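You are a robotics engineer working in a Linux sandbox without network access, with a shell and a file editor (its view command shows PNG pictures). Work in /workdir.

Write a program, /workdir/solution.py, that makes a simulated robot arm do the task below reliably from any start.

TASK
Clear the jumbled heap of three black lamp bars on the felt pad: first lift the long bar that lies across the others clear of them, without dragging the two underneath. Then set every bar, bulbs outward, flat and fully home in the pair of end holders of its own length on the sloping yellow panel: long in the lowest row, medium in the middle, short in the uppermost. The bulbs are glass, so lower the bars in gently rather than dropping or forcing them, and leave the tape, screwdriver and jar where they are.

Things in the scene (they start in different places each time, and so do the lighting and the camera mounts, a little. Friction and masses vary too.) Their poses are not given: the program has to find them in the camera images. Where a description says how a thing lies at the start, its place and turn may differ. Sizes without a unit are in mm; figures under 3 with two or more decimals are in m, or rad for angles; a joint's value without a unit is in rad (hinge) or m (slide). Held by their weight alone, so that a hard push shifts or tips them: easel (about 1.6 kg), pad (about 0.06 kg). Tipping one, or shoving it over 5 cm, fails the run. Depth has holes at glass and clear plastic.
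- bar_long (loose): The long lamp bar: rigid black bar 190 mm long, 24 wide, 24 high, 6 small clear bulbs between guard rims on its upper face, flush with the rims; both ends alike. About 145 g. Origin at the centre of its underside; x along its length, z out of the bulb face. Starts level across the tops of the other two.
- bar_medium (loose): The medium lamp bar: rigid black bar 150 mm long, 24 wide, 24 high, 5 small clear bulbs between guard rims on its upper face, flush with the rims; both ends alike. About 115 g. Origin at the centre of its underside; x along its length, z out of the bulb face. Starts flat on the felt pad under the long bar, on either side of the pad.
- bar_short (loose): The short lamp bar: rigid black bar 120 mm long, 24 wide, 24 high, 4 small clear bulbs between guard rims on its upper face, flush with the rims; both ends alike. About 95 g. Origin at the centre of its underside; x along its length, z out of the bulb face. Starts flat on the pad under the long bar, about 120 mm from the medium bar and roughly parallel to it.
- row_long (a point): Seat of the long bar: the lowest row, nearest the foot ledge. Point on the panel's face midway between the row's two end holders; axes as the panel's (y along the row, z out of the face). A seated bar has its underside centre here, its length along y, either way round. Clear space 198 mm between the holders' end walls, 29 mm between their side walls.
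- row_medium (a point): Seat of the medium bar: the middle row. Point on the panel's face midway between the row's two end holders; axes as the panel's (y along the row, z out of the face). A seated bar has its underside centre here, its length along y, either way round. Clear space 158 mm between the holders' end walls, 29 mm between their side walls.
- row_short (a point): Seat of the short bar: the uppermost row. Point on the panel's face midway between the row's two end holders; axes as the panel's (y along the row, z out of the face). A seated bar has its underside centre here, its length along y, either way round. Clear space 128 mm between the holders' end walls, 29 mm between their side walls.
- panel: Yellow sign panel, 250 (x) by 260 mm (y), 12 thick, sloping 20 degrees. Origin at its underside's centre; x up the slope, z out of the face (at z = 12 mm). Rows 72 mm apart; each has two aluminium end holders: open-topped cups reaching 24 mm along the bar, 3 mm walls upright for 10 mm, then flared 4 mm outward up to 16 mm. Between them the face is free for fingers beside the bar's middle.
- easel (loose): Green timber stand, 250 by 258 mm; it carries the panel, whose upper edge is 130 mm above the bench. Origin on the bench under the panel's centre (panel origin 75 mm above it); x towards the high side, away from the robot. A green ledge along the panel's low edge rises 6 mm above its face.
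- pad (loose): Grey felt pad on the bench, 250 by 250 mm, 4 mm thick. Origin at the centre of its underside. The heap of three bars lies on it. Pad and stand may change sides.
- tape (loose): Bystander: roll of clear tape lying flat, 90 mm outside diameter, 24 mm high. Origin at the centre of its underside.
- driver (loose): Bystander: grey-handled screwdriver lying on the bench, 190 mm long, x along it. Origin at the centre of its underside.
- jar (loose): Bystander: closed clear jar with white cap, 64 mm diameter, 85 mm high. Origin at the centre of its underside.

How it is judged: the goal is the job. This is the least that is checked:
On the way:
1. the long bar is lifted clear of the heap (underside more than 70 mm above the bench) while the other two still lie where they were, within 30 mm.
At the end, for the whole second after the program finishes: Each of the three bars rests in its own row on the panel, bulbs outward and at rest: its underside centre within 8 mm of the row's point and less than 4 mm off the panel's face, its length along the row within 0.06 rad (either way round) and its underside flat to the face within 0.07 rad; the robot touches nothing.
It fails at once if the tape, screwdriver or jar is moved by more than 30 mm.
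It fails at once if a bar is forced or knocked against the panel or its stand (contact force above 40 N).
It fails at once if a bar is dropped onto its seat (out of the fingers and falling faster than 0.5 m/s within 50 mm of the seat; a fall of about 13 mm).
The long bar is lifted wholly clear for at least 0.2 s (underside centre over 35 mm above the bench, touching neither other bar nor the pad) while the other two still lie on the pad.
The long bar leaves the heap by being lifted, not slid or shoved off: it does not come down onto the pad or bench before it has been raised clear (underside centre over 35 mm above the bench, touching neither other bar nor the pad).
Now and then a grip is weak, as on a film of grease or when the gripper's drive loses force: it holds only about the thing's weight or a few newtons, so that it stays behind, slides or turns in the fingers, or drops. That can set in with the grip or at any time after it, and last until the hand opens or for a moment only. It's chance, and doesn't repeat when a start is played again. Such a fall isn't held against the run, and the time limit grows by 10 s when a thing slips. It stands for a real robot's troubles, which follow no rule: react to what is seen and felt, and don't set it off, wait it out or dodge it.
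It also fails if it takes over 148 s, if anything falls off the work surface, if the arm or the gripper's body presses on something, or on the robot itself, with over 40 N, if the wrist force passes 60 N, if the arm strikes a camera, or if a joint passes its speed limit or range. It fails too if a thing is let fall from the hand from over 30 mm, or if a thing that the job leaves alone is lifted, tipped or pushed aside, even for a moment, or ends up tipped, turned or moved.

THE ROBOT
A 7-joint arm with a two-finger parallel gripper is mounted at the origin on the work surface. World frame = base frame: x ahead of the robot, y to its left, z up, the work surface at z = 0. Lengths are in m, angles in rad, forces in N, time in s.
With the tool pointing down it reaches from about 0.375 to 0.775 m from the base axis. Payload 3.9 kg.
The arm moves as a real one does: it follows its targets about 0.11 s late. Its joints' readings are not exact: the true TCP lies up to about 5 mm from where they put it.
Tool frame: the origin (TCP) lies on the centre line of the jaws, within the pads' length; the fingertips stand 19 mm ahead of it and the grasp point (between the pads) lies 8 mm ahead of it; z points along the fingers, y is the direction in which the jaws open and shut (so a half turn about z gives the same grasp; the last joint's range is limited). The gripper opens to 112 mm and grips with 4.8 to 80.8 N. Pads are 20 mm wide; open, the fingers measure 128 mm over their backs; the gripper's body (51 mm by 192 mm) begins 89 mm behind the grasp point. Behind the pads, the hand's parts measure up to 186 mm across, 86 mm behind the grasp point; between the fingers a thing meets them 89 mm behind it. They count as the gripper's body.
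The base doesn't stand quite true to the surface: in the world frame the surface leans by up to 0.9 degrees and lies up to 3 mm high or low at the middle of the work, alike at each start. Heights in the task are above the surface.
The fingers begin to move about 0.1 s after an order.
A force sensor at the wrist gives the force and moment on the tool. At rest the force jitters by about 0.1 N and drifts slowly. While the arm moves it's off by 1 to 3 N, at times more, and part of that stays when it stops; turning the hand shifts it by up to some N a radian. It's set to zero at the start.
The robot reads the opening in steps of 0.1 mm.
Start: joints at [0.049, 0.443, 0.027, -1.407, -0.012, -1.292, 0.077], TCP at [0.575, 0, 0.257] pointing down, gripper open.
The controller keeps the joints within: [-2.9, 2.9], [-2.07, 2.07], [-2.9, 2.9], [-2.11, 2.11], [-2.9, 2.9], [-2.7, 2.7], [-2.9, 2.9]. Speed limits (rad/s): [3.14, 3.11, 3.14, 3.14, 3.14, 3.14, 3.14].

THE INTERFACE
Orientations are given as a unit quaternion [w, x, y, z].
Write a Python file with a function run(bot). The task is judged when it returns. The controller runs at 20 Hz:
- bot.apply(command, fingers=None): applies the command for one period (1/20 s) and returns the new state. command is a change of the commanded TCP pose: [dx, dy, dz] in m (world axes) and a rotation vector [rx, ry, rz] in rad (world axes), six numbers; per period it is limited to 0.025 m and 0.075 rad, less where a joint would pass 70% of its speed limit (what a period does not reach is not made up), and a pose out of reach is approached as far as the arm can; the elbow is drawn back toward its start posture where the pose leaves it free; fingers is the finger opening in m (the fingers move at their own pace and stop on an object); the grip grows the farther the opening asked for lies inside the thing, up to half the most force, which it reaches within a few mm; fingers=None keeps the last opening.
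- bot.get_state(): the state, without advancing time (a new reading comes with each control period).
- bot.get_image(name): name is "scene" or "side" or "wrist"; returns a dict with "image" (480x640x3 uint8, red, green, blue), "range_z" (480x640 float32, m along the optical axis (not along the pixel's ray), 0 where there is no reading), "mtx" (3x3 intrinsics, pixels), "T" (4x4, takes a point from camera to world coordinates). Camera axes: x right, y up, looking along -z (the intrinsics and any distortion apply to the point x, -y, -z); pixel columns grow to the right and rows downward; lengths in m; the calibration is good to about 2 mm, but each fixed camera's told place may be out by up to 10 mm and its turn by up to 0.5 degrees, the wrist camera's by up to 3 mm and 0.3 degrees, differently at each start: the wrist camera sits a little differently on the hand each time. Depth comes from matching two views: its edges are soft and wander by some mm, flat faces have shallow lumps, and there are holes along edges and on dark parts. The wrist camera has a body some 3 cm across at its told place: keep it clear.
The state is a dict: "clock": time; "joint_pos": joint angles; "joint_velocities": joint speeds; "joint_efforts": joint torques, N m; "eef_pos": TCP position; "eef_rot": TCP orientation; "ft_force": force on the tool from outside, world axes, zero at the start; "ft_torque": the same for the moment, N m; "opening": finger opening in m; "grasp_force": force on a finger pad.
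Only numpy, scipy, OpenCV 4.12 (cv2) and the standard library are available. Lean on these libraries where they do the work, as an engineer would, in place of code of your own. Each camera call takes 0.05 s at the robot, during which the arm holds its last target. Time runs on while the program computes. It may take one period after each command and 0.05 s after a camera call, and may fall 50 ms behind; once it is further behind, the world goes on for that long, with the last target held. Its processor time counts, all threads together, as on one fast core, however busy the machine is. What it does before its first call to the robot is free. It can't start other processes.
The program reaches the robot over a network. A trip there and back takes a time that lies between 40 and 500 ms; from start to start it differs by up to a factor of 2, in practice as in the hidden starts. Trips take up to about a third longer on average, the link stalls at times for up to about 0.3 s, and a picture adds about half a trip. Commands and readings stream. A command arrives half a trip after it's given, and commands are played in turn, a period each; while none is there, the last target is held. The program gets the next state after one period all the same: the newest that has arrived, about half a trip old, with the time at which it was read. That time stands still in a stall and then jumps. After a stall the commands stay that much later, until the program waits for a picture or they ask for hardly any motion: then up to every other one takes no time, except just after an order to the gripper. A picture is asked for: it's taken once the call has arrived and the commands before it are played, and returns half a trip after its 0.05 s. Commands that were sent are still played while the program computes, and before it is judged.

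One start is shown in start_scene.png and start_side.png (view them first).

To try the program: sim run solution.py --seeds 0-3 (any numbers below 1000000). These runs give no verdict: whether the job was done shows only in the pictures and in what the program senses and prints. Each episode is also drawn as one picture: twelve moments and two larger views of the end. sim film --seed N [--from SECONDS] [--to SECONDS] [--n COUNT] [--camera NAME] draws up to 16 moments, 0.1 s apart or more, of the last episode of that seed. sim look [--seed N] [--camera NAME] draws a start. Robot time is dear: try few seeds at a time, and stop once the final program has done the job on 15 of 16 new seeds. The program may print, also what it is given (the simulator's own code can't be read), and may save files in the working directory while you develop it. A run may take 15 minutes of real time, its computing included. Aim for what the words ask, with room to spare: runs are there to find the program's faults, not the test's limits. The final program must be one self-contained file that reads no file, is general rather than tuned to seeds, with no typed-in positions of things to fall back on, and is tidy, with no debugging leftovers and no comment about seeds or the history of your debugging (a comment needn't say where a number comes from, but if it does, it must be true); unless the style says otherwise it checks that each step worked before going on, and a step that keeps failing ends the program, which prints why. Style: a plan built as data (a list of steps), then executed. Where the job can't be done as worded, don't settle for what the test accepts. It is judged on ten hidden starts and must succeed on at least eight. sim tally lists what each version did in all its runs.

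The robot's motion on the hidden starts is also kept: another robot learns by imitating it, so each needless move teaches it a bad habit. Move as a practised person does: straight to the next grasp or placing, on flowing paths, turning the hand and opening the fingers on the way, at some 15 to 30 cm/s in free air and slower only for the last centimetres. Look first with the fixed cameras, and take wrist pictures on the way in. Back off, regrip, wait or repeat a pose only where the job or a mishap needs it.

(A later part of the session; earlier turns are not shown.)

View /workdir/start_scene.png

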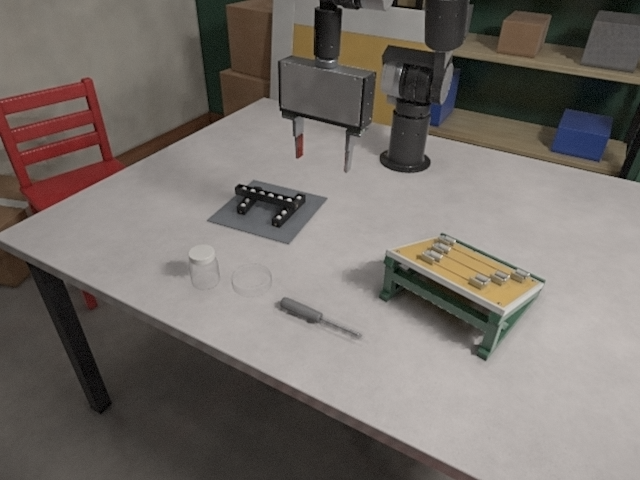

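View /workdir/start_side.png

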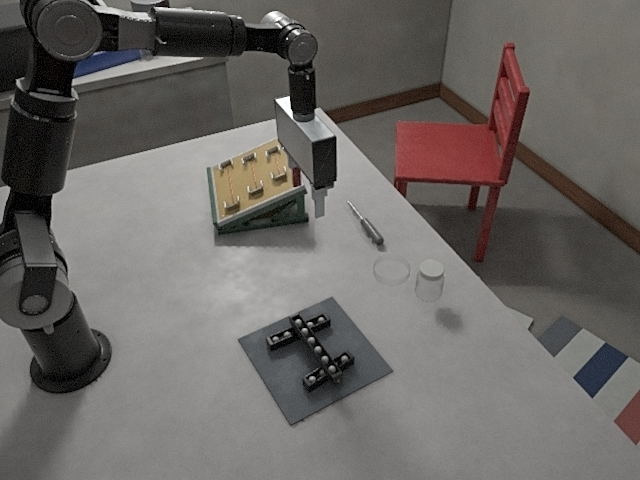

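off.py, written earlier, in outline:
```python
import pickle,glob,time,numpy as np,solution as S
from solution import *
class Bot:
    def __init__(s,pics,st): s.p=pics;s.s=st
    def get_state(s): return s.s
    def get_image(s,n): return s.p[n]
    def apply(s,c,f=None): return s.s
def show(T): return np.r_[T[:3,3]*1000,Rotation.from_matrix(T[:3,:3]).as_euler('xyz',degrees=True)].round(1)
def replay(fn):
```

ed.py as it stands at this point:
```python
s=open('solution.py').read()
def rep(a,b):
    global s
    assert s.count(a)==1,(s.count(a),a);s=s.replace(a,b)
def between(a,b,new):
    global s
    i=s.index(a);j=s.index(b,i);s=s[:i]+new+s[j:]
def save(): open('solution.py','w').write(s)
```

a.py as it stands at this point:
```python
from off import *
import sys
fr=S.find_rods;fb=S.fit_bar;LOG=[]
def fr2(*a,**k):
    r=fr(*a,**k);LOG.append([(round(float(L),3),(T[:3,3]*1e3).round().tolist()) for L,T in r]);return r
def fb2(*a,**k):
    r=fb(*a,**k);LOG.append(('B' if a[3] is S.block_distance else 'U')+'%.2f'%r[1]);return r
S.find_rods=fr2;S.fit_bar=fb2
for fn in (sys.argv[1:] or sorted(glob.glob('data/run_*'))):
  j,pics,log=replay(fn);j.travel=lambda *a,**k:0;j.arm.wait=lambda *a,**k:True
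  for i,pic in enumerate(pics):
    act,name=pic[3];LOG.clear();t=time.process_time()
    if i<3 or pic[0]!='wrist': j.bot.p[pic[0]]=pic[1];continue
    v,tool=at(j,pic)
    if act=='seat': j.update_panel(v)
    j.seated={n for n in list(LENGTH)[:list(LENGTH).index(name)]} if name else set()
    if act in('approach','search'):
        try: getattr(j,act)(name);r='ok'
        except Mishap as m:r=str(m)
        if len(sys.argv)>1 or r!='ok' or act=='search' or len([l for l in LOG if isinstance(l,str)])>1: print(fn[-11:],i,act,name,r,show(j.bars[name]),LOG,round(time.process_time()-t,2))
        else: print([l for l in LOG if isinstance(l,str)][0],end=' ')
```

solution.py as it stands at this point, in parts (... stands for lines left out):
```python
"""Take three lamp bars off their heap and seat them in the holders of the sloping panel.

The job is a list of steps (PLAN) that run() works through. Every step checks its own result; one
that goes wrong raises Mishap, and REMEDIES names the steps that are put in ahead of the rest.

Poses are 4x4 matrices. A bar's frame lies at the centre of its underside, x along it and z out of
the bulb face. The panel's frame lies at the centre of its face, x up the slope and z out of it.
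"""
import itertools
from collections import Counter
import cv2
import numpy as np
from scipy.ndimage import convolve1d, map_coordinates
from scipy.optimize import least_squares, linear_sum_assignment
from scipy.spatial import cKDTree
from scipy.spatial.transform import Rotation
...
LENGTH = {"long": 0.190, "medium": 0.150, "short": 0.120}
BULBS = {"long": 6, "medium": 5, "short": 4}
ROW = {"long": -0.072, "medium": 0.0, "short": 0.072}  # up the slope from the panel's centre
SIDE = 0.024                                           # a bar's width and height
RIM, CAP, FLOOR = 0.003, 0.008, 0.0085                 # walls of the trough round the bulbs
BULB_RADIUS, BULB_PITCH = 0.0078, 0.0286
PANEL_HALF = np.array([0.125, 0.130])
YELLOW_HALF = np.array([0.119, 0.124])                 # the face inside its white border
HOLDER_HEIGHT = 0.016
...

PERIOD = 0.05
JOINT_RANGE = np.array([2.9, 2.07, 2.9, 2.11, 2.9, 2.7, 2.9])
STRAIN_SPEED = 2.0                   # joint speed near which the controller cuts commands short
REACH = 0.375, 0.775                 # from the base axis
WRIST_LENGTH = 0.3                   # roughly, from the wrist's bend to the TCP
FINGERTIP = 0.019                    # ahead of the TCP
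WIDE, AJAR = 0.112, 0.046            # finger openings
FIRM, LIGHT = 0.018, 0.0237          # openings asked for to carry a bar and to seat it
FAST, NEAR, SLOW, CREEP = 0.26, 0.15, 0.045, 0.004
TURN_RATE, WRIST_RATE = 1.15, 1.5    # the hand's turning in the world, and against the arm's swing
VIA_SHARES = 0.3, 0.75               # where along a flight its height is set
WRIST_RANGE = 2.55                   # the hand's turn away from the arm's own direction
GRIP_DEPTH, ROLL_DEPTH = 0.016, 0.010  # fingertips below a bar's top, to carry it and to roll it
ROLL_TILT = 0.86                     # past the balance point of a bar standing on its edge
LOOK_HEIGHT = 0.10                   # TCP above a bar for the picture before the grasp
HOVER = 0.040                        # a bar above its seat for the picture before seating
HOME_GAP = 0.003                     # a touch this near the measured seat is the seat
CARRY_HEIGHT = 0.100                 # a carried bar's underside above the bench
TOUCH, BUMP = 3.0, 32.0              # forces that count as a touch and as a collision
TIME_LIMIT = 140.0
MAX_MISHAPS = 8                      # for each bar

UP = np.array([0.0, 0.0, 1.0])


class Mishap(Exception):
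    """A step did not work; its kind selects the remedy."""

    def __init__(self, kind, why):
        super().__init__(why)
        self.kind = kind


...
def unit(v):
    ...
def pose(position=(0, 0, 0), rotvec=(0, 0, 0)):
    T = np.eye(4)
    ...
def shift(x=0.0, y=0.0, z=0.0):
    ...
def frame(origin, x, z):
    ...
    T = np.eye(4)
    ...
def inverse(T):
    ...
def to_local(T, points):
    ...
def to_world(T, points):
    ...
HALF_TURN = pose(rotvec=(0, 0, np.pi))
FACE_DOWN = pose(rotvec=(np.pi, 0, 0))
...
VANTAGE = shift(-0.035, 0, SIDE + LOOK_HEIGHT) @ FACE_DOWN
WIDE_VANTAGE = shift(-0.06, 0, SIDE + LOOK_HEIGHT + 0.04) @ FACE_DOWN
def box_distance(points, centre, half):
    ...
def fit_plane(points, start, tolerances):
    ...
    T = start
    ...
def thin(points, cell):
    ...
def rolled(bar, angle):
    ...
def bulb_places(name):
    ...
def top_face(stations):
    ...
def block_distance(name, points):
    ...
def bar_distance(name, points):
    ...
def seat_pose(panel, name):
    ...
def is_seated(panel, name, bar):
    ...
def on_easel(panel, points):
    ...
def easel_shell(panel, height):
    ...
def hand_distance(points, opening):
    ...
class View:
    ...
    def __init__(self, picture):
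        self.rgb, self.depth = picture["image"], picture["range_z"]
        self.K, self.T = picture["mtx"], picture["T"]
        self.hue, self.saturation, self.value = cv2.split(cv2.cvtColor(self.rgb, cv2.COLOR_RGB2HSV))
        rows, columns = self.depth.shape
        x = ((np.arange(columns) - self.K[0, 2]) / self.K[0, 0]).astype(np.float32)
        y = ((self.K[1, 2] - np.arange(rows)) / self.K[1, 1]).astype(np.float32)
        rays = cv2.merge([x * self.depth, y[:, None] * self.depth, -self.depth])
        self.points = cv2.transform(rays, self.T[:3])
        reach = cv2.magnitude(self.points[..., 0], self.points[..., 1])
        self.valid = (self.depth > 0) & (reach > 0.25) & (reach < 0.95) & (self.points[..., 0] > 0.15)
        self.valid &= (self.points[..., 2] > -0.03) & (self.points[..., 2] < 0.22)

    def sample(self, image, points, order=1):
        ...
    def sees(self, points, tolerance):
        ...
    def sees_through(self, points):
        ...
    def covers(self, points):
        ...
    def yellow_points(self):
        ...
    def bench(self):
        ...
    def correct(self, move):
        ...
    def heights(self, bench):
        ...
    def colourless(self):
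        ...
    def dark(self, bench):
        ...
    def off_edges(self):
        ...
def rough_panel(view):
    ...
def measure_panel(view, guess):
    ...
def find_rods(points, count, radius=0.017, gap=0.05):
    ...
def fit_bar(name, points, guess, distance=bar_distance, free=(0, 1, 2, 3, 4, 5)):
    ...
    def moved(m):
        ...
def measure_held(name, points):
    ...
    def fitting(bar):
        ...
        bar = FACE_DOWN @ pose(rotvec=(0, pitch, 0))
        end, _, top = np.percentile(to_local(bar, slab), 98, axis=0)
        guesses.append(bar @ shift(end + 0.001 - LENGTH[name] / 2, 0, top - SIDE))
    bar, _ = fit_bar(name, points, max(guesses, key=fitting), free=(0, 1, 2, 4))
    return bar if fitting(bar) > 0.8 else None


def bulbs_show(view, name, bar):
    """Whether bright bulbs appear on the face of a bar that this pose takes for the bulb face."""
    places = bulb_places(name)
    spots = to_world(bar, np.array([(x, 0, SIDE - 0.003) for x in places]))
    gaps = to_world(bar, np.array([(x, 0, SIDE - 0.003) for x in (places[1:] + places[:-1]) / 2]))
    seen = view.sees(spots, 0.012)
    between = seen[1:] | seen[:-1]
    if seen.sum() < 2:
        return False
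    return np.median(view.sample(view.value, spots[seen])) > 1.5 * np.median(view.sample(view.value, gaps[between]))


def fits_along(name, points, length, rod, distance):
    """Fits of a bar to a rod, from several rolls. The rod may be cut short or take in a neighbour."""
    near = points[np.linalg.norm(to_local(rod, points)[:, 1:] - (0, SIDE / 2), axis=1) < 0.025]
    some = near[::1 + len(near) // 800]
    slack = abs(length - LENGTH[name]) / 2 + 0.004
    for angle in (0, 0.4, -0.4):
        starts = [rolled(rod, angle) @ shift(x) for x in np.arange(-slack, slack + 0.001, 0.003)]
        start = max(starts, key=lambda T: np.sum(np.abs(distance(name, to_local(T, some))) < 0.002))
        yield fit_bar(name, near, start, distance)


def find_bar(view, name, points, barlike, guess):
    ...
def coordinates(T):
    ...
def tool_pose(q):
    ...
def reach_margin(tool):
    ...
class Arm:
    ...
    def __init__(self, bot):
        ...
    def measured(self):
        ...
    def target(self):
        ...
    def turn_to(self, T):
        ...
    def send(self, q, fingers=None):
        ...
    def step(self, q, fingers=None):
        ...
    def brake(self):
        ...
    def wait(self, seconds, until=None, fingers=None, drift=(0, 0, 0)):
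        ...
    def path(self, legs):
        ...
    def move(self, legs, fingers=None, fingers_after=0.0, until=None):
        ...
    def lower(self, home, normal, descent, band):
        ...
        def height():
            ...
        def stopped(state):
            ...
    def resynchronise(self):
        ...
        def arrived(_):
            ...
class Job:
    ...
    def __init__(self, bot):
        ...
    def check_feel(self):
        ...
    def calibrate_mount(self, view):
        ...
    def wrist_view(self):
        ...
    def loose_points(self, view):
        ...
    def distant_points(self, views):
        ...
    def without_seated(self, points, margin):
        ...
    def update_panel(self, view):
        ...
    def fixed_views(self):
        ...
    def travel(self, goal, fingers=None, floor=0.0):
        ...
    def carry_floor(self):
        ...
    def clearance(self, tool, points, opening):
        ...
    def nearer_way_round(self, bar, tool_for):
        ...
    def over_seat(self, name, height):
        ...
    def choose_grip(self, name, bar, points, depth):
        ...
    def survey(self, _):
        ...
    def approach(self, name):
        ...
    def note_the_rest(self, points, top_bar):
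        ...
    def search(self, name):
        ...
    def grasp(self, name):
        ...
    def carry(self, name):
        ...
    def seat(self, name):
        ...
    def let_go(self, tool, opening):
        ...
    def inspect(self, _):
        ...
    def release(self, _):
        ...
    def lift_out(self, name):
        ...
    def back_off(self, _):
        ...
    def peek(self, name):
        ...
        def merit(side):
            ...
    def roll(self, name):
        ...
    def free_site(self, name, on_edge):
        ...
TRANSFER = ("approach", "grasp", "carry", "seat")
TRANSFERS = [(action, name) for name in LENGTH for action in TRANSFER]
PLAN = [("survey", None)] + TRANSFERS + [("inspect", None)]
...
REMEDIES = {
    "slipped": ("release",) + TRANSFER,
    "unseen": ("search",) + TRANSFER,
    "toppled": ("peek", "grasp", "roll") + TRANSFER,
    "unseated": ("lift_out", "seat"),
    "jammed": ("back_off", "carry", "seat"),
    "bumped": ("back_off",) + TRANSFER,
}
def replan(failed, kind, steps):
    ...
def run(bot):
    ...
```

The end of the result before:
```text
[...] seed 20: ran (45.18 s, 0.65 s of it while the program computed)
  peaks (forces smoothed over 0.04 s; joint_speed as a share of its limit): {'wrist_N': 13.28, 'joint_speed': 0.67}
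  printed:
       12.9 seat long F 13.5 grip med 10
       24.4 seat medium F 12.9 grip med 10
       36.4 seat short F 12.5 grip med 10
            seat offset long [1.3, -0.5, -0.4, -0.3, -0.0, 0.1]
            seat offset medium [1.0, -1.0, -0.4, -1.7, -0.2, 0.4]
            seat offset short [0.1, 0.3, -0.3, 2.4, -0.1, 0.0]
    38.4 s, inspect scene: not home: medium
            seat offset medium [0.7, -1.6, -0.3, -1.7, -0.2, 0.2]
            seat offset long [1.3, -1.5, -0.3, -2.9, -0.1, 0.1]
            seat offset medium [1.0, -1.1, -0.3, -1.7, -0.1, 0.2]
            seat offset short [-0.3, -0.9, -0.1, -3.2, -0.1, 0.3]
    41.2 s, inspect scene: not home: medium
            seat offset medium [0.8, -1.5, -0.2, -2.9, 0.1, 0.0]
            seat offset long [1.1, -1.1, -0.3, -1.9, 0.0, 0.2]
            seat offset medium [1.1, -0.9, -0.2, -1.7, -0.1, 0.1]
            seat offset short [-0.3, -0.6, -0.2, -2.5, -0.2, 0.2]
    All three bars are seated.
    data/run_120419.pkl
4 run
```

```bash
cd /workdir; cat > b.py <<'E'
from off import *
import collections
R=collections.defaultdict(list)
def ratio(view,name,bar):
    places=bulb_places(name);spots=to_world(bar,np.array([(x,0,SIDE-.003) for x in places]));gaps=to_world(bar,np.array([(x,0,SIDE-.003) for x in (places[1:]+places[:-1])/2]))
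    seen=view.sees(spots,.012);b=seen[1:]|seen[:-1]
    return (round(float(np.median(view.sample(view.value,spots[seen]))/np.median(view.sample(view.value,gaps[b]))),1) if seen.sum()>1 else -1),int(seen.sum())
bs=S.bulbs_show
for fn in sorted(glob.glob('data/run_*')):
  j,pics,log=replay(fn);j.travel=lambda *a,**k:0;j.arm.wait=lambda *a,**k:True
  for i,pic in enumerate(pics):
    act,name=pic[3]
    if i<3 or pic[0]!='wrist':continue
    v,tool=at(j,pic)
    if act=='inspect':
        j.update_panel(v);pts,_=j.loose_points(v)
        for n in LENGTH:
            b,s=fit_bar(n,pts,seat_pose(j.panel,n));r=ratio(v,n,b);R[act].append(r[0]);R['share'].append(round(float(s),2));R['seen'].append(r[1])
            if not bs(v,n,b) or s<.6: print(fn,i,n,s,r);cv2.imwrite('o.png',cv2.resize(pic[1]['image'][:340,:,::-1],None,fx=2,fy=2))
    if act=='seat':
        j.update_panel(v);pts,_=j.loose_points(v);l=to_local(tool,pts[to_local(j.panel,pts)[:,2]>.005]);b=measure_held(name,l[np.linalg.norm(l,axis=1)<LENGTH[name]/2+.06])
        if b is not None: r=ratio(v,name,tool@b);R[act].append(r[0]);R['seatseen'].append(r[1])
    if act=='approach':
        try: j.approach(name);R[act].append(ratio(v,name,j.bars[name])[0])
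        except Mishap as m:
            if m.kind=='toppled':R['toppled'].append(ratio(v,name,j.bars[name])[0])
for k,v in R.items(): print(k,len(v),sorted(v)[:14],np.median(v))
E
OMP_NUM_THREADS=1 python3 b.py
```

View /workdir/o.png

```text
data/run_120419.pkl 9 medium 0.9446494464944649 (1.3, 4)
data/run_120419.pkl 11 medium 0.9435957696827262 (1.5, 5)
approach 65 [2.9, 3.0, 3.0, 3.0, 3.1, 3.1, 3.2, 3.2, 3.2, 3.2, 3.2, 3.2, 3.3, 3.3] 3.9
seat 68 [1.3, 2.1, 2.6, 2.7, 2.8, 2.8, 2.9, 3.0, 3.0, 3.1, 3.1, 3.1, 3.2, 3.3] 4.15
seatseen 68 [3, 3, 3, 3, 3, 3, 3, 3, 3, 3, 3, 3, 3, 3] 3.0
inspect 63 [1.3, 1.5, 1.5, 1.8, 2.2, 2.2, 2.3, 2.4, 2.6, 2.6, 2.7, 2.8, 2.8, 2.8] 3.8
share 63 [0.86, 0.86, 0.86, 0.87, 0.88, 0.93, 0.93, 0.93, 0.93, 0.94, 0.94, 0.94, 0.94, 0.94] 0.95
seen 63 [3, 3, 4, 4, 4, 4, 4, 4, 4, 4, 4, 4, 4, 4] 4.0
toppled 1 [1.1] 1.1
```

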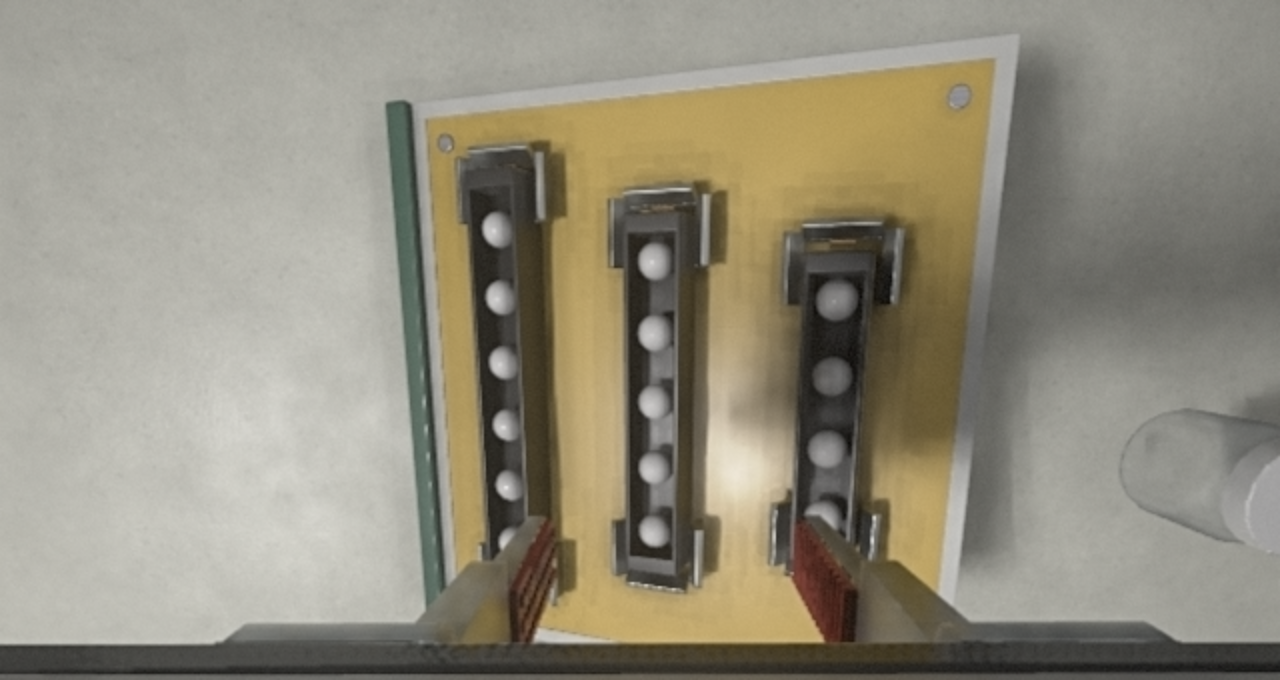

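```bash
cd /workdir; python3 - <<'E'
from ed import *
between("def bulbs_show","def fits_along",'''def bulbs_show(view, name, bar):
    """Whether bulbs appear on the face that this pose takes for the bulb face.

    They are brighter than the gaps between them, except in glare, and the gaps lie deeper, where depth reads.
    """
    places = bulb_places(name)
    spots = to_world(bar, np.array([(x, 0, SIDE - 0.002) for x in places]))
    seen = view.sees(spots, 0.012)
    if seen.sum() < 2:
        return False
    gaps = ((spots[1:] + spots[:-1]) / 2)[seen[1:] | seen[:-1]]
    contrast = np.median(view.sample(view.value, spots[seen])) / (1 + np.median(view.sample(view.value, gaps)))
    return contrast > 1.5 or view.sees_through(gaps) >= 0.5


''')
rep('''        self.rgb, self.depth = picture["image"], picture["range_z"]
        self.K, self.T = picture["mtx"], picture["T"]
''','''        self.depth, self.K, self.T = picture["range_z"], picture["mtx"], picture["T"]
''')
rep("cv2.cvtColor(self.rgb,",'cv2.cvtColor(picture["image"],')
between("WIDE, AJAR =","UP = np",'''WIDE, AJAR = 0.112, 0.046            # finger openings
FIRM, LIGHT = 0.018, 0.0237          # openings asked for to carry a bar and to seat it

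# ------------------------------------------------------------------------------ how it is moved

FAST, NEAR, SLOW, CREEP = 0.26, 0.15, 0.045, 0.004  # speeds
TURN_RATE, WRIST_RATE = 1.15, 1.5    # the hand's turning in the world, and against the arm's swing
WRIST_RANGE = 2.55                   # the hand's turn away from the arm's own direction
VIA_SHARES = 0.3, 0.75               # where along a flight its height is set
CARRY_HEIGHT = 0.100                 # a carried bar's underside above the bench
LOOK_HEIGHT = 0.100                  # TCP above a bar for the picture before the grasp
HOVER = 0.040                        # a bar above its seat for the picture before seating
HOME_GAP = 0.003                     # a touch this near the measured seat is the seat
GRIP_DEPTH = 0.016                   # fingertips below a bar's top
ROLL_DEPTH = 0.010                   # the same for a bar that is to be rolled over
ROLL_TILT = 0.86                     # past the balance point of a bar standing on its edge
TOUCH, BUMP = 3.0, 32.0              # forces that count as a touch and as a collision
TIME_LIMIT = 140.0                   # no remedy is begun after this
MAX_MISHAPS = 8                      # for each bar

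''')
rep('''The job is a list of steps (PLAN) that run() works through. Every step checks its own result; one
that goes wrong raises Mishap, and REMEDIES names the steps that are put in ahead of the rest.''','''The job is a list of steps (PLAN) that run() works through, checking by sight and feel as it goes.
A step that goes wrong raises Mishap, and REMEDIES names the steps that are put in ahead of the rest.''')
save()
E
cat >> b.py <<'E'
E
sed -i "s/R\['seatseen'\].append(r\[1\])/R['seatok'].append(bool(bs(v,name,tool@b)))/" b.py; OMP_NUM_THREADS=1 python3 b.py; python3 - <<'E'
import sys;sys.path.insert(0,'/workdir')
from off import *
# flank views: plain faces must still read as plain, bulb faces as bulbs
for fn,ia,ip,name in (('data/run_9925539.pkl',11,12,'long'),('data/run_9925539.pkl',20,21,'medium'),('data/run_9925539.pkl',22,23,'medium')):
    j,pics,log=replay(fn);v,tool=at(j,pics[ia]);j.update_panel(v);j.seated={'long'} if name=='medium' else set();p,b=j.loose_points(v);b=j.without_seated(b,.004)
    bar,up=find_bar(v,name,p,b,tool);v2,t2=at(j,pics[ip])
    fl=max((rolled(bar,s*np.pi/2) for s in(1,-1)),key=lambda T:-T[:3,2]@t2[:3,2]);print(name,up,bulbs_show(v2,name,fl),bulbs_show(v2,name,bar))
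j,pics,log=replay('data/run_9925539.pkl');v,tool=at(j,pics[21]);j.update_panel(v);print('seated long, oblique',bulbs_show(v,'long',seat_pose(j.panel,'long')))
E
python3 -m pyflakes solution.py 2>&1 | head; awk 'length>120' solution.py | wc -l; wc -l solution.py
```

```text
approach 65 [2.9, 3.0, 3.0, 3.0, 3.1, 3.1, 3.2, 3.2, 3.2, 3.2, 3.2, 3.2, 3.3, 3.3] 3.9
seat 68 [1.3, 2.1, 2.6, 2.7, 2.8, 2.8, 2.9, 3.0, 3.0, 3.1, 3.1, 3.1, 3.2, 3.3] 4.15
seatok 68 [True, True, True, True, True, True, True, True, True, True, True, True, True, True] 1.0
inspect 63 [1.3, 1.5, 1.5, 1.8, 2.2, 2.2, 2.3, 2.4, 2.6, 2.6, 2.7, 2.8, 2.8, 2.8] 3.8
share 63 [0.86, 0.86, 0.86, 0.87, 0.88, 0.93, 0.93, 0.93, 0.93, 0.94, 0.94, 0.94, 0.94, 0.94] 0.95
seen 63 [3, 3, 4, 4, 4, 4, 4, 4, 4, 4, 4, 4, 4, 4] 4.0
toppled 1 [1.1] 1.1
long False False False
medium False False False
medium False False False
seated long, oblique True
0
982 solution.py
```

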